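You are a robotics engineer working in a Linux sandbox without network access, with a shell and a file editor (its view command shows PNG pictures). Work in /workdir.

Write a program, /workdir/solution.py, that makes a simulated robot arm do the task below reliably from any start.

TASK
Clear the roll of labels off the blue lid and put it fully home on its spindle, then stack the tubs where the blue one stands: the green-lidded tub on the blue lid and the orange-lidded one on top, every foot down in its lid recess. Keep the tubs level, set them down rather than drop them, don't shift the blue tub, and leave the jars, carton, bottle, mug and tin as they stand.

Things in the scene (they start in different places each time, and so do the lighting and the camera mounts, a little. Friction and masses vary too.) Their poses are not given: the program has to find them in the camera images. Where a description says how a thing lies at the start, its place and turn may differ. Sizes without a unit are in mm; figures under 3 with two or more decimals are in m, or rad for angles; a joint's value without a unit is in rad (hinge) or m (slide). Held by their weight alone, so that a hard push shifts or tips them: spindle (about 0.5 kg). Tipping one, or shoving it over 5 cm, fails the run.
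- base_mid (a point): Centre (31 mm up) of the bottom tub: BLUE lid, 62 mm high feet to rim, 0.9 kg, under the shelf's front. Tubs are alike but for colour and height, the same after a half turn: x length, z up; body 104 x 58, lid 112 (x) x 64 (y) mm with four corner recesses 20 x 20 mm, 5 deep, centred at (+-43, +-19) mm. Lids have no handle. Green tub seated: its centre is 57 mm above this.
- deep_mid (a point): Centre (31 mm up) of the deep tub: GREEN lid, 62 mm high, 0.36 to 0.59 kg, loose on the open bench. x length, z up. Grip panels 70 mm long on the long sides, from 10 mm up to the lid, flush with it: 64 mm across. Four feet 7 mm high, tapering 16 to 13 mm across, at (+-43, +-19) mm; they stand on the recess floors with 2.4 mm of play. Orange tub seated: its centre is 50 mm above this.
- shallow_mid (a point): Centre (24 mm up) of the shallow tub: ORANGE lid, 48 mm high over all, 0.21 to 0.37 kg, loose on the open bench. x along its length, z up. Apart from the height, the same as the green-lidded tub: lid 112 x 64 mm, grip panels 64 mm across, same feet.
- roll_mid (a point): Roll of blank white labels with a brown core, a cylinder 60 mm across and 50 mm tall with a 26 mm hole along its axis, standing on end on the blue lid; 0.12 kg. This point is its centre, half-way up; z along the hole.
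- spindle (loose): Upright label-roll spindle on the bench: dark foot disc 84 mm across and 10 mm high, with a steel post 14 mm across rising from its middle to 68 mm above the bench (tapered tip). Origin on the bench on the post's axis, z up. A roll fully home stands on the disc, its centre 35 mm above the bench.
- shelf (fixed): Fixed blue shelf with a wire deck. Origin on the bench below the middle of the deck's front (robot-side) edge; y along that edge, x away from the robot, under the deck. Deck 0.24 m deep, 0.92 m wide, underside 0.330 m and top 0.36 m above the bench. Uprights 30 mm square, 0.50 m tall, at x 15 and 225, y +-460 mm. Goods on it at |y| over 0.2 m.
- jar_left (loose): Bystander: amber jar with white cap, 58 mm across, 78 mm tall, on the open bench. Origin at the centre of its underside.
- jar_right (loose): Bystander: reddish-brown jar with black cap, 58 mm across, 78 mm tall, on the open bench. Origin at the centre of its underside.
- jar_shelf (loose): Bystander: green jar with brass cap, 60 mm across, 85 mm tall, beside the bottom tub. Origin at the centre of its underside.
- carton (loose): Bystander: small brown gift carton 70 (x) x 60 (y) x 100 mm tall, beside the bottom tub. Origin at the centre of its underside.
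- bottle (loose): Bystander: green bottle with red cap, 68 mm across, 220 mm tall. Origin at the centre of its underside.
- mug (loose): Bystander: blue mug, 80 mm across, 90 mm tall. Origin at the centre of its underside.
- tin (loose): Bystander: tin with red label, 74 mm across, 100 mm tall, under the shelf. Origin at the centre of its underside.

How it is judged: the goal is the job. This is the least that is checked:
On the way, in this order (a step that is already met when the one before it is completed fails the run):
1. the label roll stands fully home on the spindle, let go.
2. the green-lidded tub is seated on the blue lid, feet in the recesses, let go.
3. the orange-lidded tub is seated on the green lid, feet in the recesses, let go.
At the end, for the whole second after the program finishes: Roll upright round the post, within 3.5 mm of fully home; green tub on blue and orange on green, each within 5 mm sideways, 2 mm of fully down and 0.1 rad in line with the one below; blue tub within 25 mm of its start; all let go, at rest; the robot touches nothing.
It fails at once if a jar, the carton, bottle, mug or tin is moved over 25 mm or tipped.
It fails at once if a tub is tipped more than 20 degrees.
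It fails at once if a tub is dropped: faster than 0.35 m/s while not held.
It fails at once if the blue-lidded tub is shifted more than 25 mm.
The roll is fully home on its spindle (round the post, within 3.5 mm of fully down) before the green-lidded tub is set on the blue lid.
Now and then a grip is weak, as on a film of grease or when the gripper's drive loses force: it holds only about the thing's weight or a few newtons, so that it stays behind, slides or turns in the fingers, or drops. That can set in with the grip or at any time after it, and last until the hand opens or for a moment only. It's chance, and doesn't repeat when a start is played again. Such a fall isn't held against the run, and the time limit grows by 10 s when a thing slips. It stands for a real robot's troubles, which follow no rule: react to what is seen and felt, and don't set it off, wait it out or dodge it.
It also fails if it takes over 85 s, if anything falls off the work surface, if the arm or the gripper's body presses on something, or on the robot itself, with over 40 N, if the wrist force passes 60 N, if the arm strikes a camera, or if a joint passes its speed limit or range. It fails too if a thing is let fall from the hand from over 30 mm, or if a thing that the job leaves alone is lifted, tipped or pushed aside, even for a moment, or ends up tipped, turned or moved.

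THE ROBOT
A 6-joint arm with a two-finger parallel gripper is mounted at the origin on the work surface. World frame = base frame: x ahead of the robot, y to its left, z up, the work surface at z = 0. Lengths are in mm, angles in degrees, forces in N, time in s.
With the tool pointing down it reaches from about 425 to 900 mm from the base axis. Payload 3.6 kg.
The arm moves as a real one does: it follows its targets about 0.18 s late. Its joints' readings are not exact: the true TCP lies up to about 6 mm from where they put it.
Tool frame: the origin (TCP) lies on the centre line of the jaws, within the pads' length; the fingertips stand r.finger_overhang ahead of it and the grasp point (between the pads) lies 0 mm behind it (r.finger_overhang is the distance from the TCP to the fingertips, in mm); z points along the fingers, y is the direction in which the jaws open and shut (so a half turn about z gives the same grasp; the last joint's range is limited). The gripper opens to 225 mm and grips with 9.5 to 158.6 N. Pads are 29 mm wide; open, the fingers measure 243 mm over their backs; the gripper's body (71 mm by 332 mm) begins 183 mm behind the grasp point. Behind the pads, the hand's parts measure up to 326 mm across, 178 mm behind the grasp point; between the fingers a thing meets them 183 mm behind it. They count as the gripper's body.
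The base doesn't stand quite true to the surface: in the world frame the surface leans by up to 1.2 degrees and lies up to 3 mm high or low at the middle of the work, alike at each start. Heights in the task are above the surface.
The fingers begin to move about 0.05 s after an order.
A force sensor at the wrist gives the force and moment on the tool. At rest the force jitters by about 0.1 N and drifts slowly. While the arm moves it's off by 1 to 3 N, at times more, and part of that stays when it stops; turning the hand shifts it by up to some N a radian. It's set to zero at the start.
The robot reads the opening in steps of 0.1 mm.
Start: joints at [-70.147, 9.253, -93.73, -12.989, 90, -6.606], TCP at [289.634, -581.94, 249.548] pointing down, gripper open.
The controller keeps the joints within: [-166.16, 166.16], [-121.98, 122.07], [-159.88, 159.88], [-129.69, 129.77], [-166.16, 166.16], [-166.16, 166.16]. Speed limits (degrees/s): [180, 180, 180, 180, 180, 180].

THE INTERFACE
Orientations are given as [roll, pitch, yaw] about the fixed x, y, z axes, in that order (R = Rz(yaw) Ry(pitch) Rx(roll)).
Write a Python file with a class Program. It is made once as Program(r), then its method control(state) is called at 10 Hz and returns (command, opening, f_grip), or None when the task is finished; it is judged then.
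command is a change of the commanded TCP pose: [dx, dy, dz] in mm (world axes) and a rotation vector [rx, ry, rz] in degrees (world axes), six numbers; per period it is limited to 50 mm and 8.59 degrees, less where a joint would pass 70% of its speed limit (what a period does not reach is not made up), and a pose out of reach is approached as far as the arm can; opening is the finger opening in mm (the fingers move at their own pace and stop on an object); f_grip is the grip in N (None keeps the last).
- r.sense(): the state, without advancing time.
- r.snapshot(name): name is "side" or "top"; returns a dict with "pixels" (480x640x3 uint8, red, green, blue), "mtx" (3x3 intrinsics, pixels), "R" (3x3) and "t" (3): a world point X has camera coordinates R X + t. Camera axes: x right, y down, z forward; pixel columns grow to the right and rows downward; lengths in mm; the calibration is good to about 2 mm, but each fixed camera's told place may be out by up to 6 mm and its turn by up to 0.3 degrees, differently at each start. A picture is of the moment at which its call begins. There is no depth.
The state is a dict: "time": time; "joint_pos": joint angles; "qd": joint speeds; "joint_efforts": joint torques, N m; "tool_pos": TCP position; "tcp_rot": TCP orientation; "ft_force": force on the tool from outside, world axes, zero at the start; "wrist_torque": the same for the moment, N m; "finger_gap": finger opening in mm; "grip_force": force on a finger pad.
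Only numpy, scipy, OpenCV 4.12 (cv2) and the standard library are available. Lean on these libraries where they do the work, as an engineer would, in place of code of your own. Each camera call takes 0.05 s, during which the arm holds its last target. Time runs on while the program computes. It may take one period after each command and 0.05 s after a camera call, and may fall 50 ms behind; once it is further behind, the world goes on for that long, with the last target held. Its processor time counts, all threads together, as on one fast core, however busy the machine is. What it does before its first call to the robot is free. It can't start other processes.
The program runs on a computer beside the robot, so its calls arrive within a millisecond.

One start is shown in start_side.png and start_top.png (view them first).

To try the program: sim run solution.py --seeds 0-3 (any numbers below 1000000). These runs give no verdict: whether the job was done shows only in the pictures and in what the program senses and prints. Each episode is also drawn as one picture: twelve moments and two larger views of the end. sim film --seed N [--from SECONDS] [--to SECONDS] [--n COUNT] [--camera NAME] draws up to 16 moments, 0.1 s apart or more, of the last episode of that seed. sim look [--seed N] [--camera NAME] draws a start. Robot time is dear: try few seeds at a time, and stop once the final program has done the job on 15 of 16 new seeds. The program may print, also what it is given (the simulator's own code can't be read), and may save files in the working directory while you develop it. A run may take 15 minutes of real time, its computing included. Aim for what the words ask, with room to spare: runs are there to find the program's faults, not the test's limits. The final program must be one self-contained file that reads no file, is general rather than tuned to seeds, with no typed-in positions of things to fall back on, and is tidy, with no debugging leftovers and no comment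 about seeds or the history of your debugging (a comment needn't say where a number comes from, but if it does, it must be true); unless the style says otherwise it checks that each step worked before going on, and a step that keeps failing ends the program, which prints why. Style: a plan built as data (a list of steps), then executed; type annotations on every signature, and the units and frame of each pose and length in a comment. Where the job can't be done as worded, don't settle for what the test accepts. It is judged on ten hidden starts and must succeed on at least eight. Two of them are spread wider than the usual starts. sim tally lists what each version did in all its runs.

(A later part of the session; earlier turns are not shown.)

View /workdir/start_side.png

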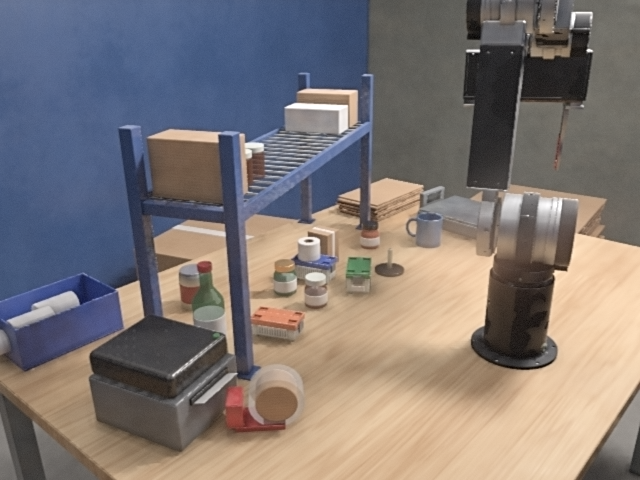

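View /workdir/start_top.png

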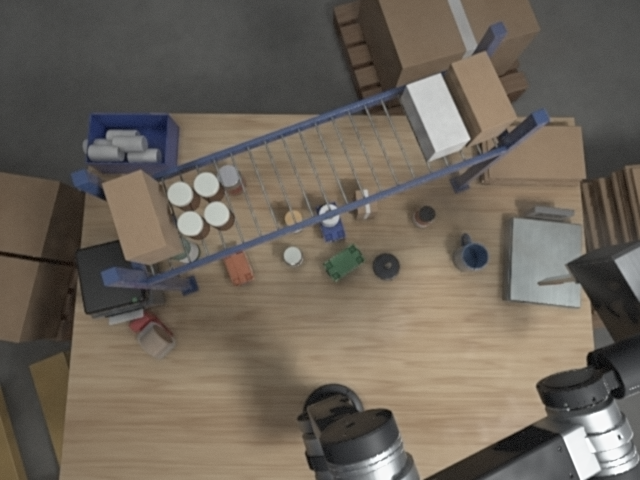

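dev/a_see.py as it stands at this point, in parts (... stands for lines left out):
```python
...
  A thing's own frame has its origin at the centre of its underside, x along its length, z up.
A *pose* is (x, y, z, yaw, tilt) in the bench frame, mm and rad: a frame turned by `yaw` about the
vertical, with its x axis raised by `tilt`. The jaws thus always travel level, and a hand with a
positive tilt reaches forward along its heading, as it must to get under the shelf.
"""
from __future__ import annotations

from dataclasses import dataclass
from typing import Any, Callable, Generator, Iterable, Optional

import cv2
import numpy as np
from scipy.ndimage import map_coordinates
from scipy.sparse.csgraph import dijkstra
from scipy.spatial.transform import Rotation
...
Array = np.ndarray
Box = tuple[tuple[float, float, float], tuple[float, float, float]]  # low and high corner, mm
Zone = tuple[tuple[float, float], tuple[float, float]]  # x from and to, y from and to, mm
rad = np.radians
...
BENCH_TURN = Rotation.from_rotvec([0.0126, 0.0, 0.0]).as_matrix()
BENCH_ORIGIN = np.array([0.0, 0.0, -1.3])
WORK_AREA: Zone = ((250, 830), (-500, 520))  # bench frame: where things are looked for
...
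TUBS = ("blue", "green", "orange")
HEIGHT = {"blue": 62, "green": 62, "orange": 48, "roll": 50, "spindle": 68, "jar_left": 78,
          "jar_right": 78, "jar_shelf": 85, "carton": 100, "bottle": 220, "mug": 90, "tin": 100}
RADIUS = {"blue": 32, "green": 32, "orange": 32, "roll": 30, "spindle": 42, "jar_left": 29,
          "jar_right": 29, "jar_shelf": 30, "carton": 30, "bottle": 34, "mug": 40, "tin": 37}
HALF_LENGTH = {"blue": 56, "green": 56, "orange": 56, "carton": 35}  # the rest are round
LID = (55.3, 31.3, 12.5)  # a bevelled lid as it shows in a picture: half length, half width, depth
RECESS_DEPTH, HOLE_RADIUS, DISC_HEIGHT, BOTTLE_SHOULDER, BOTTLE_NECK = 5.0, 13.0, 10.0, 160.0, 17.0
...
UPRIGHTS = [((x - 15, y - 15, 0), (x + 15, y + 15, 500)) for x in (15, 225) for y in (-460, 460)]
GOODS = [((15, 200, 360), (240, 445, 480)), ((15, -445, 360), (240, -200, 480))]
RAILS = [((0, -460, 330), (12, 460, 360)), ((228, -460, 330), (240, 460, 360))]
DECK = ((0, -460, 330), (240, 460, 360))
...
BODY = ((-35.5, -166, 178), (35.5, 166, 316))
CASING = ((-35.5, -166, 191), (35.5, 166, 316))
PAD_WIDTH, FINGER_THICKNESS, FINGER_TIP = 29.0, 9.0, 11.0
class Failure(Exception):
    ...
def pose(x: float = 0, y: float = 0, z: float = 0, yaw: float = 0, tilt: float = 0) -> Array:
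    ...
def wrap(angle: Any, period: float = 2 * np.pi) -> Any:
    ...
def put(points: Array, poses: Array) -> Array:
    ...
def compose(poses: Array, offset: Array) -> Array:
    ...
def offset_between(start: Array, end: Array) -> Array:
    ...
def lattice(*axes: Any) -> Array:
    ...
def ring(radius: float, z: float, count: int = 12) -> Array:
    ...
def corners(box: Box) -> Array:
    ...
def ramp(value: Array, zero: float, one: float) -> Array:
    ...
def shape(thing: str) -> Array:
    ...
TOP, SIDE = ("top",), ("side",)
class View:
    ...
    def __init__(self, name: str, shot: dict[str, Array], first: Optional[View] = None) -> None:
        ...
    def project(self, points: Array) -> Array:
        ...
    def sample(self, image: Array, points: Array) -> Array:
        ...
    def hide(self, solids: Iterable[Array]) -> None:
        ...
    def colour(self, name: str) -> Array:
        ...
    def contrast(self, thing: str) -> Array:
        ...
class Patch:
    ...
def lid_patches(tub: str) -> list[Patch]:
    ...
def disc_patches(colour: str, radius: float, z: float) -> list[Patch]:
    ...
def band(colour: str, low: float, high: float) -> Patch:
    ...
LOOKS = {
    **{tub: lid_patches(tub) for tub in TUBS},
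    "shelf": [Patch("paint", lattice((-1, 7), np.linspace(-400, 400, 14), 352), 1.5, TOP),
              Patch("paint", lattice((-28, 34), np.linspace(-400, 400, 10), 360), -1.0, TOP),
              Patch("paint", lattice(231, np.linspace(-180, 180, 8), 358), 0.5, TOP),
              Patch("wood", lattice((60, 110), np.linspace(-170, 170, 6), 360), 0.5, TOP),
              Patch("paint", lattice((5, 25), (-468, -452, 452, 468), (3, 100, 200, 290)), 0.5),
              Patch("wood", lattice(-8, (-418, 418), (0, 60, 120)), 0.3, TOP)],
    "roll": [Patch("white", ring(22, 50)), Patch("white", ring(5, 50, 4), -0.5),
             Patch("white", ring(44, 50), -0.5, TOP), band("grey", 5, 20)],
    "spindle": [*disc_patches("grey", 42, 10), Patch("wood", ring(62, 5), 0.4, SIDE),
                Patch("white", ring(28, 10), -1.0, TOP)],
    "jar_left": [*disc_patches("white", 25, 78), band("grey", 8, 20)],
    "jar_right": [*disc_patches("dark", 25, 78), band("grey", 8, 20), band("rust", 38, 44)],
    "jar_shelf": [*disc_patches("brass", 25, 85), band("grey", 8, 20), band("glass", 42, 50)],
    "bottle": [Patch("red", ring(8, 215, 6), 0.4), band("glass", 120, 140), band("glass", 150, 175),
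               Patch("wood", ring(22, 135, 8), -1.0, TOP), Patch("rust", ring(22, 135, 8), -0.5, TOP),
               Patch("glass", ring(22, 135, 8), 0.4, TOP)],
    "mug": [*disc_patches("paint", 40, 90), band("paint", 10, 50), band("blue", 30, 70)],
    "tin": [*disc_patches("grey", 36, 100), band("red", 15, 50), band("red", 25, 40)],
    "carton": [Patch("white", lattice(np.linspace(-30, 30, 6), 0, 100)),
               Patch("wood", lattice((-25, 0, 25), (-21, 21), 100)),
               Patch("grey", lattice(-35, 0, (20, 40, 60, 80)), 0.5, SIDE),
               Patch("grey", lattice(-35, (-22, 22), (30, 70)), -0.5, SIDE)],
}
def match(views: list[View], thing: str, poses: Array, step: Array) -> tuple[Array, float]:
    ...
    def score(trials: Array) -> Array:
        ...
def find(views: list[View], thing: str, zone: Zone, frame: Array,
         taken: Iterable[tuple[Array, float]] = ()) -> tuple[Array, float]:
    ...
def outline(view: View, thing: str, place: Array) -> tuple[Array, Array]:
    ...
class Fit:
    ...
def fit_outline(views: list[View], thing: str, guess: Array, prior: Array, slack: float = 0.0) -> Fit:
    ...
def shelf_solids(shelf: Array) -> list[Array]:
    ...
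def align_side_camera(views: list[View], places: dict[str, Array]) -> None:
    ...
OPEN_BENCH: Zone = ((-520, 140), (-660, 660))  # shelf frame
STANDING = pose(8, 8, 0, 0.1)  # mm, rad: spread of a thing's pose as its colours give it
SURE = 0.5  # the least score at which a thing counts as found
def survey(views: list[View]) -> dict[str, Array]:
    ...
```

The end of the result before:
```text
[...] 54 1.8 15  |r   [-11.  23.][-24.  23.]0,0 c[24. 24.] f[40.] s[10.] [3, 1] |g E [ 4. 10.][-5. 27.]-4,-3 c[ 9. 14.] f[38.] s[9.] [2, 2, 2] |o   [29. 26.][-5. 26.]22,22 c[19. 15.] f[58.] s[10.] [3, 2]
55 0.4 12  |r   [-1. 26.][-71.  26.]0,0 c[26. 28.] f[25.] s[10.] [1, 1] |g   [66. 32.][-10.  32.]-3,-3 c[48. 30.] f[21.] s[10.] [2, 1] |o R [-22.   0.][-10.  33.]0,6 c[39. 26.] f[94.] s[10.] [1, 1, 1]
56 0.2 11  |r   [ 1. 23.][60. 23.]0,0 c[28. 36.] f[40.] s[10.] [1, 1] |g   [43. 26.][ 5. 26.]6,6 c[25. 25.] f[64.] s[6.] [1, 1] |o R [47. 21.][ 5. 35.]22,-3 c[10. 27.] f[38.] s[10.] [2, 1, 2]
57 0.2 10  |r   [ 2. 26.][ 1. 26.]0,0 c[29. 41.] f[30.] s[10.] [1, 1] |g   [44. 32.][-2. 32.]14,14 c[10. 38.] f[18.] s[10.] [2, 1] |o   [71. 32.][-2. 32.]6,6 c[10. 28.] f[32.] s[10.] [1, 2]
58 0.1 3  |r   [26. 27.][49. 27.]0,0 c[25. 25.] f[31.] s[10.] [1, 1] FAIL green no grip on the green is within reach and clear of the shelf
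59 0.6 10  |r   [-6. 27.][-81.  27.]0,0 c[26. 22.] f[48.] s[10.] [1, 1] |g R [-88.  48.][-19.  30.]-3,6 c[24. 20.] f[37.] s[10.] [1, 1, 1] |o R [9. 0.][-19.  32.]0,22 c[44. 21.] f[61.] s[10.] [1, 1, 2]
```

```bash
cd /workdir; cat > dev/c_run.py <<'E'


# ====================================================================================== moving
Command = tuple[Array, float, float]  # pose change (mm and degrees, world), opening (mm), grip (N)
Action = Generator[Command, None, Any]  # yields one command per control period
PERIOD = 0.1  # s
FAST, CARRY, NEAR, CREEP = 420.0, 300.0, 160.0, 3.5  # mm/s
TURN_SPEED, JOINT_SPEED = rad(70), rad(95)  # rad/s
FIRM = {"roll": 25.0, "green": 60.0, "orange": 50.0}  # N, the grip while carrying
LIGHT = {"roll": 10.0, "green": 20.0, "orange": 16.0}  # N: yields before anything is strained
TOUCH = 2.0  # N, the rise in upward force that means contact


class Arm:
    """Moves the hand through poses in the bench frame as the top camera sees it."""

    def __init__(self, state: dict[str, Any]) -> None:
        self.state = state
        self.error = np.zeros(3)  # mm, bench: where the TCP is seen less where the joints put it
        self.tcp = np.array(state["tool_pos"], float)  # mm, world, as commanded
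        self.turn = Rotation.from_euler("xyz", state["tcp_rot"], degrees=True)  # world, as commanded
        heading = BENCH_TURN.T @ self.turn.as_matrix()[:, 0]
        self.hand = pose(*self.position(), np.arctan2(heading[1], heading[0]), np.arcsin(heading[2]))
        self.opening, self.grip = float(state["finger_gap"]), 20.0  # mm, N
        self.holding = 0.0  # mm: the width of what the jaws hold, if anything

    def position(self) -> Array:
        """Where the TCP is now (mm, bench)."""
        return (self.state["tool_pos"] - BENCH_ORIGIN) @ BENCH_TURN + self.error

    def actual(self) -> Array:
        """The hand's pose now, once it has stopped turning."""
        return pose(*self.position(), *self.hand[3:])

    def step(self, hand: Array) -> Action:
        """Command a nearby hand pose for one period."""
        (tcp,), (matrix,) = world_pose(hand[None] - pose(*self.error))
        turn = Rotation.from_matrix(matrix)
        change = np.r_[tcp - self.tcp, (turn * self.turn.inv()).as_rotvec(degrees=True)]
        self.hand, self.tcp, self.turn = hand.copy(), tcp, turn
        yield change, self.opening, self.grip
        if self.state["finger_gap"] < self.holding - 10:
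            self.holding = 0.0
            raise Failure("it slipped out of the fingers")

    def wait(self, periods: int) -> Action:
        """Hold still."""
        for _ in range(periods):
            yield from self.step(self.hand)

    def settle(self) -> Action:
        """Wait until the arm has caught up with its target."""
        for _ in range(8):
            if np.abs(self.state["qd"]).max() < 0.8 and np.linalg.norm(self.position() - self.hand[:3]) < 1.5:
                break
            yield from self.wait(1)

    def line(self, goal: Array, speed: float) -> Array:
        """Hand poses, one per period, in a straight line to `goal`, easing in and out; mm/s."""
        change = goal - self.hand
        joints = solve_arm(np.linspace(self.hand, goal, 21))[0]
        cruise = max(np.linalg.norm(change[:3]) / speed, np.linalg.norm(change[3:]) / TURN_SPEED,
                     20 * np.abs(np.diff(joints, axis=0)).max() / JOINT_SPEED, 1e-3)  # s
        ease = min(0.15 + speed / 2000, np.sqrt(cruise * 0.3))  # s
        count = int(np.ceil((max(cruise, ease) + ease) / PERIOD))
        times = (np.arange(count) + 0.5) * PERIOD
        shares = np.cumsum(np.minimum(np.minimum(times, times[::-1]) / ease, 1))
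        return self.hand + shares[:, None] / shares[-1] * change

    def move(self, goals: Iterable[Array], speed: float) -> Action:
        """Go through the hand poses in straight lines, at up to `speed` mm/s."""
        for goal in goals:
            if np.abs(goal - self.hand).max() > 1e-3:
                for hand in self.line(goal, speed):
                    yield from self.step(hand)

    def lower(self, floor: float, speed: float) -> Generator[Command, None, bool]:
        """Go down at `speed` mm/s until something is touched (True) or the TCP is at `floor` mm."""
        free, waited = self.state["ft_force"][2], 0
        while waited < 2:
            waited += self.hand[2] <= floor
            yield from self.step(self.hand - pose(z=np.clip(self.hand[2] - floor, 0, speed * PERIOD)))
            push = self.state["ft_force"][2] - free
            DEBUG.append((round(self.position()[2], 1), round(push, 1)))
            if push > TOUCH:
                yield from self.step(pose(*self.hand[:2], self.position()[2] - 0.4, *self.hand[3:]))
                DEBUG.append((round(self.position()[2], 1), round(self.state["ft_force"][2] - free, 1)))
                return True
            free += 0.15 * push  # follow the sensor's drift
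        return False

    def set_jaws(self, opening: float) -> Action:
        """Move the fingers to `opening` (mm) and wait until they are there or have stopped."""
        self.opening = opening
        yield from self.wait(1)
        for _ in range(20):
            before = self.state["finger_gap"]
            yield from self.wait(1)
            if min(abs(self.state["finger_gap"] - before) * 3, abs(self.state["finger_gap"] - opening)) < 1.5:
                break


DEBUG = []
def dbg(self, *a):
    np.set_printoptions(precision=1, suppress=True, linewidth=200)
    print("%.1f" % self.arm.state["time"], *a)
DEG = pose(1, 1, 1, 57.3, 57.3)


# ===================================================================================== the job
@dataclass(frozen=True)
class Step:
    """Put `thing` on `target`, its underside `rise` mm above the target's."""
    thing: str
    target: str
    rise: float
    tries: int = 4


PLAN = [Step("roll", "spindle", DISC_HEIGHT),
        Step("green", "blue", HEIGHT["blue"] - RECESS_DEPTH),
        Step("orange", "green", HEIGHT["green"] - RECESS_DEPTH)]


class Program:
    """Surveys the bench, then carries out the PLAN, checking each step and retrying it if need be."""

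    def __init__(self, r: Any) -> None:
        self.robot = r
        self.arm = Arm(r.sense())
        self.first: list[View] = []  # the top and side views of the start
        self.recent: list[list[View]] = []  # the views taken since the present target was cleared
        self.places: dict[str, Array] = {}  # poses, bench frame
        self.script = self.run()

    def control(self, state: dict[str, Any]) -> Optional[Command]:
        self.arm.state = state
        return next(self.script, None)

    def run(self) -> Action:
        try:
            self.first = [View(name, self.robot.snapshot(name)) for name in TOP + SIDE]
            self.places = survey(self.first)
            dbg(self, {k: v * DEG for k, v in self.places.items() if k in TUBS + ("roll", "spindle")}, self.first[1].shift)
            for step in PLAN:
                yield from self.carry_out(step)
            yield from self.arm.settle()
            print("Done: the roll is home and the tubs are stacked.")
        except Failure as failure:
            print(f"Stopped: {failure}.")

    def carry_out(self, step: Step) -> Action:
        """Do one step, finding the thing anew after each try that fails."""
        for attempt in range(1, step.tries + 1):
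            try:
                if attempt > 1:
                    yield from self.recover(step)
                yield from self.transfer(step)
                return
            except Failure as failure:
                print(f"{step.thing} on {step.target}, try {attempt}: {failure}", self.arm.state["time"])
        raise Failure(f"could not put the {step.thing} on the {step.target} in {step.tries} tries")

    # ----------------------------------------------------------------------------------- looks
    def look(self) -> Generator[Command, None, list[View]]:
        """Top and side views with the arm at rest, and with the shelf and the arm marked as blocking."""
        yield from self.arm.settle()
        views = [View(first.name, self.robot.snapshot(first.name), first) for first in self.first]
        self.arm.state = self.robot.sense()
        solids = shelf_solids(self.places["shelf"]) + arm_solids(self.arm.actual(), self.arm.state["finger_gap"])
        for view in views:
            view.hide(solids)
        self.recent.append(views)
        return views

    def locate_hand(self, top: View) -> None:
        """Correct the arm's readings by where the top camera sees the gripper's casing."""
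        hand = self.arm.actual()
        top = copy.copy(top)
        top.hidden = np.zeros_like(top.hidden)
        fit = fit_outline([top], "hand", hand, pose(7, 7, 0, 0.004))
        dbg(self, "hand", hand * DEG, fit.place[:2] - hand[:2], self.arm.error, fit.support, fit.sigma)
        if fit.support["top"] > 0.35:
            self.arm.error[:2] += fit.place[:2] - hand[:2]
            self.arm.hand[:2] += fit.place[:2] - hand[:2]

    def locate_target(self, target: str) -> Array:
        """Refit the target in the clearest recent pictures; returns the side camera's shift (px) there."""
        points = put(shape(target) * (1, 1, 0), self.places[target] + pose(z=shape(target)[:, 2].max()))
        points = np.linspace(points, np.roll(points, 3, axis=0), 6).reshape(-1, 3)
        views = [min(reversed(same), key=lambda view: view.sample(view.hidden, points).mean()) for same in zip(*self.recent)]
        guess = match(views, target, self.places[target][None], pose(6, 6, yaw=0.1 * (target in TUBS)))[0] if target == "blue" else self.places[target]
        fit = fit_outline(views, target, guess, pose(6, 6, 0, 0.08), 1.0)
        dbg(self, "target", target, offset_between(self.places[target], fit.place) * DEG, fit.shift, fit.support, fit.sigma * DEG)
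        SAVE.append(("target", target, views, fit))
        self.places[target] = fit.place
        return fit.shift

    def measure(self, views: list[View], thing: str, guess: Array, prior: Array, shift: Array) -> Fit:
        """Fit a thing near the target, where the side camera is out by `shift` (px)."""
        side = copy.copy(views[1])
        side.shift = side.shift + shift
        fit = fit_outline([views[0], side], thing, guess, prior, 0.15)
        dbg(self, "  fit", thing, offset_between(guess, fit.place) * DEG, {k: round(v, 2) for k, v in fit.support.items()}, fit.sigma * DEG)
        SAVE.append(("held", thing, [views[0], side], fit))
        return fit

    # --------------------------------------------------------------------------------- actions
    def transfer(self, step: Step) -> Action:
        """Pick the thing up, by way of a free spot if the hand must change its hold, and seat it."""
        thing, arm = step.thing, self.arm
        planner = Planner(self.places, thing, [view.centre for view in self.first])
        legs = planner.legs(arm.hand, self.places[step.target] + pose(z=step.rise), step.target)
        dbg(self, thing, [(l.grip * DEG, l.release * DEG, l.hold * DEG) for l in legs])
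        yield from self.approach(planner, legs[0])
        for leg, following in zip(legs, legs[1:]):
            yield from self.take(thing, leg)
            yield from arm.move(planner.route(arm.hand, carrying(leg.release, thing), arm.holding, leg.hold), CARRY)
            yield from self.set_aside(thing, leg)
            if abs(leg.release[3] - following.grip[3]) < 0.1:
                yield from arm.move([following.grip], NEAR)
            else:
                yield from arm.move([backed_off(leg.release, thing)], NEAR)
                yield from self.approach(Planner(self.places, thing, planner.eyes), following)
        yield from self.take(thing, legs[-1])
        shift = yield from self.seat(planner, step, legs[-1])
        yield from self.verify(step, shift)

    def approach(self, planner: Planner, leg: Leg) -> Action:
        """Bring the open fingers to either side of the thing."""
        arm, thing = self.arm, planner.thing
        arm.opening = self.opening_for(planner, leg.grip, leg.hold)
        above = backed_off(leg.grip, thing)
        yield from arm.move(planner.route(arm.hand, above, max(arm.opening, 100.0)), FAST)
        self.locate_hand((yield from self.look())[0])
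        if abs(arm.state["finger_gap"] - arm.opening) > 2:
            yield from arm.set_jaws(arm.opening)
        yield from arm.move([above], NEAR)
        yield from arm.move([leg.grip], NEAR)

    @staticmethod
    def opening_for(planner: Planner, hand: Array, hold: Array) -> float:
        """The opening (mm) that shares the free room between the thing and its neighbours."""
        width = width_held(planner.thing, hold[None])
        room = planner.finger_room(hand[None], width, "blue", "spindle", *(("green",) if hand[2] > 100 else ()))[0]
        return float(width[0] + 2 * np.clip(0.55 * room, 5, 12))

    def take(self, thing: str, leg: Leg) -> Action:
        """Close the fingers on the thing and lift it to carrying height."""
        arm, width = self.arm, float(width_held(thing, leg.hold))
        yield from arm.wait(2)
        arm.grip = FIRM[thing]
        f0 = arm.state["ft_force"]
        yield from arm.set_jaws(0.0)
        dbg(self, "grip", arm.state["finger_gap"], arm.state["grip_force"], arm.state["ft_force"] - f0)
        if not -4 < arm.state["finger_gap"] - width < 9:
            raise Failure(f"the jaws closed to {arm.state['finger_gap']:.0f} mm, not {width:.0f}")
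        arm.holding = width
        yield from arm.move([hovering(leg.grip, thing), carrying(leg.grip, thing)], NEAR)
        dbg(self, "lifted", arm.state["finger_gap"], arm.state["grip_force"], arm.state["ft_force"] - f0)

    def let_go(self, opening: float) -> Action:
        """Open the fingers to `opening` (mm)."""
        self.arm.holding = 0.0
        yield from self.arm.set_jaws(opening)

    def set_aside(self, thing: str, leg: Leg) -> Action:
        """Stand the thing on the bench."""
        arm = self.arm
        yield from arm.move([hovering(leg.release, thing), leg.release + pose(z=4)], NEAR)
        arm.grip = LIGHT[thing]
        yield from arm.settle()
        DEBUG.clear()
        touched = yield from arm.lower(leg.release[2] - 6, CREEP)
        dbg(self, "aside", touched, arm.position()[2] - leg.release[2], DEBUG[-4:])
        self.places[thing] = compose(leg.release, leg.hold)
        yield from self.let_go(arm.holding + 24)

    def seat(self, planner: Planner, step: Step, leg: Leg) -> Generator[Command, None, Array]:
        """Carry the thing over its target, line it up by sight, lower it home and let go."""
        arm, thing, hold = self.arm, step.thing, leg.hold
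        route = planner.route(arm.hand, carrying(leg.release, thing), arm.holding, hold)
        yield from arm.move(route, CARRY)
        yield from arm.move([hovering(leg.release, thing)], NEAR)
        shift = self.locate_target(step.target)
        goal = self.places[step.target] + pose(z=step.rise)
        views = yield from self.look()
        fit = self.measure(views, thing, compose(arm.actual(), hold), pose(6, 4, 3, 0.012, 0.03 * (thing in TUBS)), shift)
        seen = offset_between(arm.actual(), fit.place)
        goal[3] = fit.place[3] + (wrap(goal[3] - fit.place[3], np.pi) if thing in TUBS else 0)
        release = hand_for(goal, pose(*seen[:2], hold[2], seen[3], hold[4]))
        dbg(self, "correct", offset_between(leg.release, release) * DEG)
        yield from arm.move([hovering(release, thing)], NEAR)
        arm.grip = LIGHT[thing]
        DEBUG.clear()
        if thing == "roll":
            tip = release[2] + HEIGHT["spindle"] - DISC_HEIGHT
            yield from arm.move([release + pose(z=tip - release[2] + 4)], NEAR)
            yield from arm.settle()
            touched = yield from arm.lower(tip - 10, 20.0)
            if not touched:
                touched = yield from arm.lower(release[2] + 5, 50.0)
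        else:
            yield from arm.move([release + pose(z=RECESS_DEPTH + 3)], NEAR)
            touched = False
        if not touched:
            yield from arm.settle()
            touched = yield from arm.lower(release[2] - 6, CREEP)
        dbg(self, "touch", touched, arm.position()[2] - release[2], [(float(a), float(b)) for a, b in DEBUG[-4:]], max(b for a, b in DEBUG[:-2]))
        self.places[thing] = goal
        yield from self.let_go(self.opening_for(planner, release, hold))
        yield from arm.move([backed_off(arm.hand, thing)], NEAR)
        return shift

    def verify(self, step: Step, shift: Array) -> Action:
        self.recent = self.recent[-2:] if step.thing == "roll" else []
        views = yield from self.look()
        self.locate_hand(views[0])
        fit = self.measure(views, step.thing, self.places[step.thing], pose(5, 5, 5, 0.05, 0.02), shift)

    def recover(self, step: Step) -> Action:
        raise Failure("no recovery")
        yield

SAVE = []
E
sed -i 's/^from dataclasses import dataclass/import copy\nfrom dataclasses import dataclass/' dev/a_see.py
cat > dev/mk.sh <<'E'
cat dev/a_see.py dev/b_plan.py dev/c_run.py > dev/sol.py
E
sh dev/mk.sh; sim run dev/sol.py --seeds 0-1
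```

```text
seed 0: ran (49.97 s, 0.87 s of it while the program computed)
  peaks (forces smoothed over 0.04 s; joint_speed as a share of its limit): {'wrist_N': 6.17, 'joint_speed': 0.49}
  printed:
    0.0 {'green': array([456. , -40.8,   0. ,  -2.3,  -0. ]), 'orange': array([ 429.8, -163. ,    0. ,   42.2,   -0. ]), 'roll': array([683.6,  68.6,  62. ,  -3.2,   0. ]), 'blue': array([681.9,  65.8,   0. ,   4.8,   0. ]), 'spindle': array([473.6, 196. ,  -0. ,  -2.9,  -0. ])} [0.1 4.7]
    0.0 roll [(array([683.6,  68.6,  90. ,  -3.2,  25.5]), array([473.6, 196. ,  38. , -50.9,  25.5]), array([  0. ,   0. , -28. ,   0. , -25.5]))]
    3.6 hand [657.7  69.7 144.5  -3.2  25.5] [-1.6 -1.2] [0. 0. 0.] {'top': 0.868} [0.1 0.3 0.  0.  0. ]
    5.1 grip 59.291999999999994 25.000570699154586 [-1.6 -0.3  1.8]
    6.0 lifted 59.291999999999994 24.995498716134534 [-0.3  0.4  1.3]
    7.8 target spindle [ 0.1 -0.1  0.  -0.1  0. ] [-0.3 -0.2] {'top': 0.7380952380952381, 'side': 0.5} [0.5 0.6 0.  4.6 0. ]
    8.4   fit roll [ 1.6 -1.8  0.5  0.  -0. ] {'top': 0.68, 'side': 0.65} [0.3 0.4 0.5 0.7 0. ]
    8.4 correct [-1.4  1.8  0.   0.  -0. ]
    13.6 touch True -0.62972255159724 [(37.9, 0.0), (37.6, 1.4), (37.5, 4.4), (37.4, 6.7)] 1.4
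    15.5 hand [441.9 237.  142.9 -50.9  25.5] [2.4 2.1] [-1.6 -1.2  0. ] {'top': 0.572} [0.2 0.3 0.  0.  0. ]
    15.5   fit roll [ 0.7 -0.6  0.2 -0.1 -0.4] {'top': 0.86, 'side': 0.88} [0.5 0.3 0.5 2.8 0.6]
    15.5 green [(array([456. , -40.8,  32. ,  -2.3,   0. ]), array([ 315., -270.,   32.,   40.,    0.]), array([  0.,   0., -32.,   0.,  -0.])), (array([ 317.3, -268.1,   32. ,   40. ,   33. ]), array([684.8,  66.1,  89. ,   4.8,  33. ]), array([ -3.,   0., -32.,   0., -33.]))]
    17.8 hand [456.1 -41.1 143.7  -2.3   0. ] [-0.6 -2.8] [0.9 0.9 0. ] {'top': 0.508} [0.2 0.3 0.  0.  0. ]
    19.6 grip 63.827999999999996 59.995309710502625 [-1.2 -0.2  5.2]
    20.9 lifted 63.827999999999996 59.996346831321716 [ 0.  -0.4 -2.9]
    25.0 aside True 1.3387147443237453 [(np.float64(34.0), np.float64(0.1)), (np.float64(33.6), np.float64(0.1)), (np.float64(33.4), np.float64(3.2)), (np.float64(33.3), np.float64(5.4))]
    26.7 grip 63.827999999999996 59.97493956274121 [ 0.7  0.7 -0.6]
    28.0 lifted 63.827999999999996 60.00040255486965 [ 0.3  0.1 -1.7]
    31.3 target blue [ 0.2 -0.6  0.  -0.6 -0. ] [0.6 0.1] {'top': 0.8833333333333333, 'side': 0.8666666666666667} [0.9 0.3 0.  0.5 0. ]
    31.8   fit green [-1.1 -0.  -4.9  0.  -0.9] {'top': 0.08, 'side': 0.32} [2.  0.9 0.8 0.7 0.6]
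    31.8 correct [ 1.3 -0.6  0.  -0.6 -0. ]
    33.9 touch True 6.026987716655313 [(95.4, 0.6), (95.1, 1.9), (95.1, 3.7), (95.0, 5.0)] 1.9
    35.4 hand [646.2  62.3 156.9   4.3  33. ] [-1.7  0.6] [ 0.3 -1.9  0. ] {'top': 0.868} [0.1 0.3 0.  0.  0. ]
    35.4   fit green [ 1.  -2.2 -0.5 -0.4 -0.1] {'top': 0.63, 'side': 0.72} [1.6 0.4 0.6 0.7 0.5]
    35.4 orange [(array([ 432. , -160.9,   27. ,   42.2,   36. ]), array([685.1,  65.4, 141. ,   4.3,  36. ]), array([ -3.,   0., -27.,   0., -36.]))]
    38.2 hand [ 369.6 -217.3  143.3   42.2   36. ] [-2.3 -0.4] [-1.4 -1.3  0. ] {'top': 0.568} [0.2 0.4 0.  0.  0. ]
    40.2 grip 63.827999999999996 49.99909824654933 [-0.3 -0.9  2.5]
    41.5 lifted 63.827999999999996 50.000404163034425 [-0.5 -0.5 -1.8]
    43.9 target green [ 0.  -2.2  0.   0.3 -0. ] [0.1 0.1] {'top': 0.7, 'side': 0.9666666666666667} [0.8 0.3 0.  0.6 0. ]
    44.5   fit orange [ 1.2 -0.  -2.5 -0.2 -0.4] {'top': 0.1, 'side': 0.33} [1.  1.6 0.9 0.6 0.6]
    44.5 correct [-1.1 -2.2  0.   0.5 -0. ]
    47.2 touch True 3.209788384722316 [(144.6, 0.3), (144.4, 1.8), (144.3, 3.2), (144.2, 4.5)] 1.8
    48.7 hand [645.9  59.7 197.1   4.7  36. ] [2.2 0. ] [-3.7 -1.7  0. ] {'top': 0.8} [0.1 0.3 0.  0.  0. ]
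    48.7   fit orange [ 1.2 -2.4 -0.4  0.1  0.3] {'top': 0.6, 'side': 0.73} [0.8 0.4 0.6 0.7 0.5]
    Done: the roll is home and the tubs are stacked.
seed 1: ran (48.94 s, 0.84 s of it while the program computed)
  peaks (forces smoothed over 0.04 s; joint_speed as a share of its limit): {'wrist_N': 6.83, 'joint_speed': 0.49}
  printed:
    0.0 {'green': array([439.3, 286.6,  -0. ,  42.2,  -0. ]), 'orange': array([ 533.1, -296.7,    0. ,  -38.3,   -0. ]), 'roll': array([663.6,  17.7,  62. ,   1.4,   0. ]), 'blue': array([662.8,  20.5,   0. ,   1. ,   0. ]), 'spindle': array([488.5,  90.5,  -0. ,   2.7,   0. ])} [1.9 1.4]
    0.0 roll [(array([663.6,  17.7,  90. ,   1.4,  22.5]), array([488.5,  90.5,  38. , -45.3,  22.5]), array([  0. ,   0. , -28. ,   0. , -22.5]))]
    3.5 hand [641.1  16.6 144.5   1.4  22.5] [-7.7  3.1] [0. 0. 0.] {'top': 0.796} [0.2 0.3 0.  0.  0. ]
    5.0 grip 58.967999999999996 25.001525684920125 [-1.9  0.1  2.4]
    5.9 lifted 58.967999999999996 25.001303147010958 [-1.   2.   0.3]
    7.5 target spindle [-0.1  0.2 -0.  -0.2  0. ] [-0.2  0.5] {'top': 0.6190476190476191, 'side': 0.47619047619047616} [0.5 0.7 0.  4.6 0. ]
    8.2   fit roll [-1.3  1.5  3.1 -0.  -0. ] {'top': 0.54, 'side': 0.68} [0.4 0.4 0.6 0.7 0. ]
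    8.2 correct [ 1.1 -1.4 -0.   0.   0. ]
    13.1 touch True -0.020528829165421314 [(38.5, 0.1), (38.2, 1.3), (38.0, 4.8), (38.0, 7.3)] 1.3
    15.0 hand [457.3 119.4 142.9 -45.3  22.5] [3.3 3.3] [-7.7  3.1  0. ] {'top': 0.632} [0.2 0.3 0.  0.  0. ]
    15.0   fit roll [ 0.5  0.1  3.2  0.  -0.3] {'top': 1.0, 'side': 0.58} [0.5 0.3 0.6 2.8 0.6]
    15.0 green [(array([439.3, 286.6,  32. ,  42.2,   0. ]), array([385., 330.,  32., 100.,   0.]), array([  0.,   0., -32.,   0.,  -0.])), (array([386. , 324.1,  32. , 100. ,  31.5]), array([656.8,  20.4,  89. ,   1. ,  31.5]), array([  6. ,   0. , -32. ,   0. , -31.5]))]
    17.4 hand [439.5 286.4 143.7  42.2   0. ] [ 0.6 -3.1] [-4.4  6.4  0. ] {'top': 0.572} [0.2 0.2 0.  0.  0. ]
    19.2 grip 63.827999999999996 59.74750220775604 [-0.3 -0.4  3.7]
    20.5 lifted 63.827999999999996 59.760353565216064 [ 0.5  0.1 -1.8]
    24.7 aside True 1.0579414823129767 [(np.float64(33.6), np.float64(-0.1)), (np.float64(33.3), np.float64(1.3)), (np.float64(33.1), np.float64(3.9)), (np.float64(33.1), np.float64(6.5))]
    26.3 grip 63.827999999999996 59.955073246965185 [-1.4  1.1  0.9]
    27.6 lifted 63.827999999999996 59.9562168760167 [ 0.4  0.3 -2.9]
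    30.2 target blue [ 1.4 -1.3  0.  -1.2  0. ] [-0.  -0.5] {'top': 0.8333333333333334, 'side': 0.7} [1.1 0.3 0.  0.5 0. ]
    30.7   fit green [-1.5  1.2 -3.4 -0.1 -0.5] {'top': 0.22, 'side': 0.37} [2.  0.6 0.8 0.7 0.6]
    30.7 correct [ 2.9 -2.4  0.  -1.1  0. ]
    34.2 touch True 2.4810438420989698 [(91.8, 0.0), (91.7, 1.9), (91.6, 3.6), (91.5, 5.3)] 1.9
    35.7 hand [621.7  17.9 153.4  -0.1  31.5] [-2.9  0.1] [-3.8  3.3  0. ] {'top': 0.624} [0.2 0.3 0.  0.  0. ]
    35.7   fit green [ 0.2 -1.  -0.7  0.4 -0.2] {'top': 0.67, 'side': 0.62} [1.6 0.4 0.7 0.7 0.5]
    35.7 orange [(array([ 522.1, -288. ,   27. ,  -38.3,   24. ]), array([650.2,  19.3, 141. ,  -0.2,  24. ]), array([ 14.,   0., -27.,   0., -24.]))]
    37.3 hand [ 481.4 -255.6  143.   -38.3   24. ] [-0.8  3.6] [-6.7  3.4  0. ] {'top': 0.684} [0.2 0.3 0.  0.  0. ]
    39.2 grip 63.827999999999996 49.999406626448035 [-1.4  1.2  3.7]
    40.5 lifted 63.827999999999996 49.99937642365694 [-0.5  0.7 -0.9]
    41.9 target green [ 1.3 -0.8  0.   0.7 -0. ] [-0.2 -0.1] {'top': 0.75, 'side': 0.9} [0.8 0.3 0.  0.6 0. ]
    42.4   fit orange [-1.5 -3.3 -1.6  0.  -0.2] {'top': 0.25, 'side': 0.37} [1.6 0.6 0.7 0.6 0.6]
    42.4 correct [ 2.8  2.4  0.   0.6 -0. ]
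    46.1 touch True 1.0761003592464817 [(142.4, 0.1), (142.1, 1.7), (142.1, 3.0), (142.1, 4.4)] 1.7
    47.6 hand [629.   21.3 194.6   0.4  24. ] [-0.3 -3.7] [-7.5  7.   0. ] {'top': 0.828} [0.1 0.3 0.  0.  0. ]
    47.6   fit orange [ 1.  -0.4 -0.6  1.  -0.3] {'top': 0.4, 'side': 0.53} [1.3 0.5 0.7 1.2 0.6]
    Done: the roll is home and the tubs are stacked.
seed 0 drawn, picture: /workdir/pics/film_69_0.png
seed 1 drawn, picture: /workdir/pics/film_69_1.png
2 run
```

View /workdir/pics/film_69_0.png

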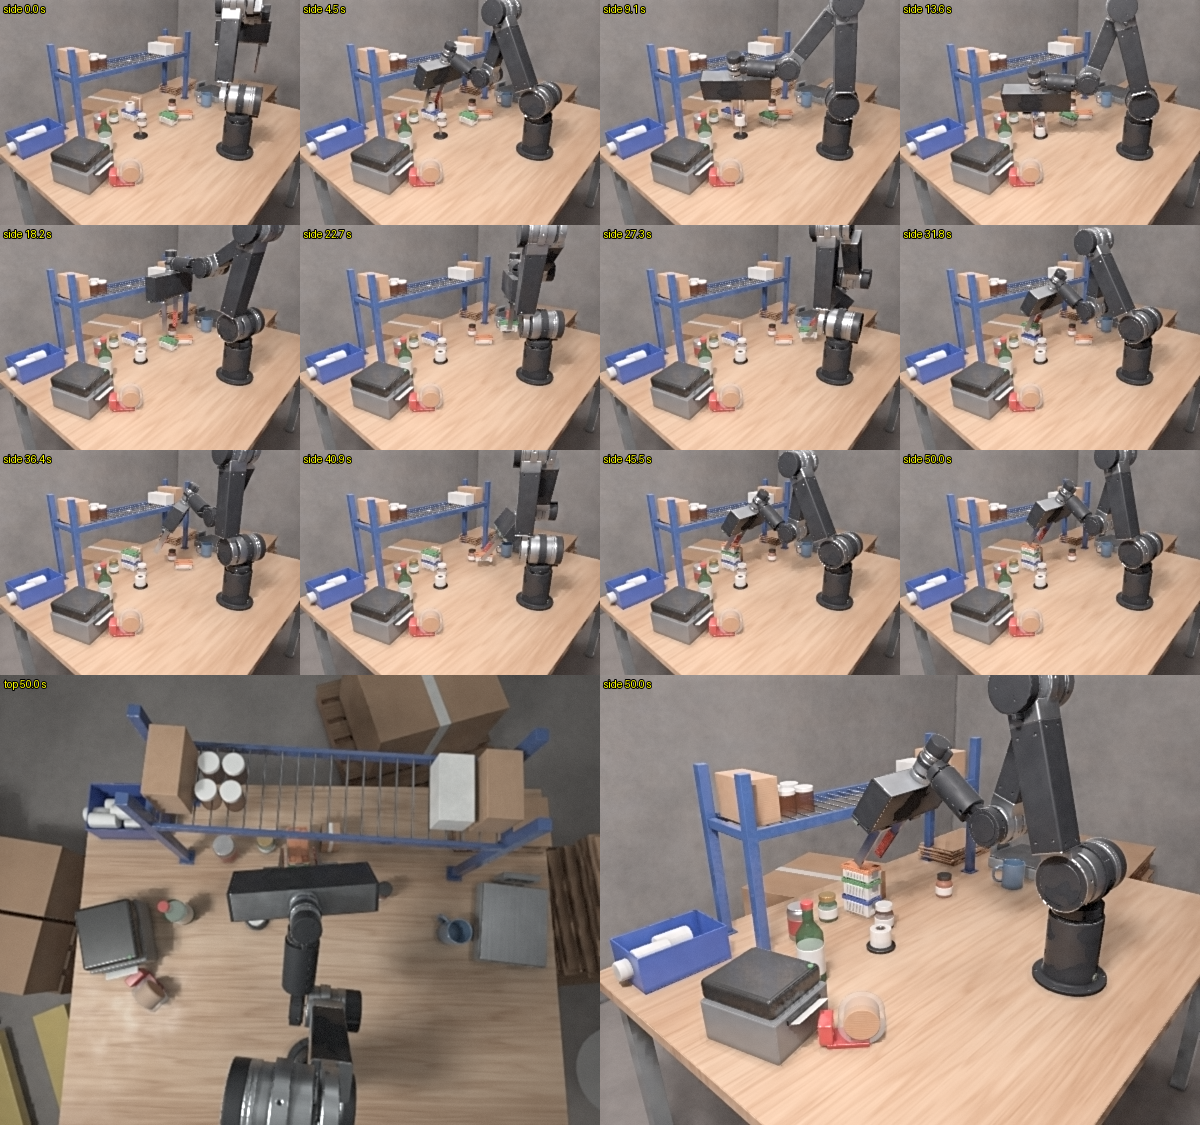

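```bash
cd /workdir; cat > dev/cal_tail.py <<'E'
import pickle,glob
class Program(Program):
    def run(self):
        shots=[self.robot.snapshot(n) for n in TOP+SIDE]
        self.first=[View(n,s) for n,s in zip(TOP+SIDE,shots)]; self.places=survey(self.first)
        k=len(glob.glob('/workdir/data/cal*.pkl')); rng=np.random.default_rng(k)
        pl=Planner(self.places,'green',[]); H=rng.uniform(pose(330,-330,145,-1.7,-.3),pose(680,330,210,1.7,.75),(900,5))
        H[::2,3]*=.3
        H=H[pl.travel_room(H,90,None)>25][:45]; out=[]; self.arm.opening=90
        while len(H) and self.arm.state['time']<78:
            i=np.argmin(travel_time(self.arm.hand,H)); h=H[i]; H=np.delete(H,i,0)
            yield from self.arm.move(pl.route(self.arm.hand,h,100),FAST)
            yield from self.arm.settle(); yield from self.arm.wait(2)
            out.append((h,self.robot.sense(),[self.robot.snapshot(n) for n in TOP+SIDE]))
        pickle.dump((shots,out),open('/workdir/data/cal%d.pkl'%k,'wb')); print(len(out))
E
cat dev/sol.py dev/cal_tail.py > dev/cal.py; sim run dev/cal.py --seeds 2-4
```

```text
seed 2: stopped at 72.41 s: the program stopped with an error, or used up its computing time (72.41 s, 0.71 s of it while the program computed)
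  peaks (forces smoothed over 0.04 s; joint_speed as a share of its limit): {'wrist_N': 3.97, 'joint_speed': 0.46}
  printed:
    Traceback (most recent call last):
      File "/workdir/dev/cal.py", line 938, in control
        return next(self.script, None)
      File "/workdir/dev/cal.py", line 1140, in run
        pickle.dump((shots,out),open('/workdir/data/cal%d.pkl'%k,'wb')); print(len(out))
        ~~~~~~~~~~~^^^^^^^^^^^^^^^^^^^^^^^^^^^^^^^^^^^^^^^^^^^^^^^^^^^^
    OSError: [Errno 27] File too large
seed 3: stopped at 73.78 s: the program stopped with an error, or used up its computing time (73.78 s, 0.78 s of it while the program computed)
  peaks (forces smoothed over 0.04 s; joint_speed as a share of its limit): {'wrist_N': 4.71, 'joint_speed': 0.47}
  printed:
    Traceback (most recent call last):
      File "/workdir/dev/cal.py", line 938, in control
        return next(self.script, None)
      File "/workdir/dev/cal.py", line 1140, in run
        pickle.dump((shots,out),open('/workdir/data/cal%d.pkl'%k,'wb')); print(len(out))
        ~~~~~~~~~~~^^^^^^^^^^^^^^^^^^^^^^^^^^^^^^^^^^^^^^^^^^^^^^^^^^^^
    OSError: [Errno 27] File too large
seed 4: stopped at 73.94 s: the program stopped with an error, or used up its computing time (73.94 s, 0.74 s of it while the program computed)
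  peaks (forces smoothed over 0.04 s; joint_speed as a share of its limit): {'wrist_N': 4.65, 'joint_speed': 0.49}
  printed:
    Traceback (most recent call last):
      File "/workdir/dev/cal.py", line 938, in control
        return next(self.script, None)
      File "/workdir/dev/cal.py", line 1140, in run
        pickle.dump((shots,out),open('/workdir/data/cal%d.pkl'%k,'wb')); print(len(out))
        ~~~~~~~~~~~^^^^^^^^^^^^^^^^^^^^^^^^^^^^^^^^^^^^^^^^^^^^^^^^^^^^
    OSError: [Errno 27] File too large
seed 2 drawn, picture: /workdir/pics/film_72_2.png
seed 3 drawn, picture: /workdir/pics/film_72_3.png
seed 4 drawn, picture: /workdir/pics/film_72_4.png
3 run
```

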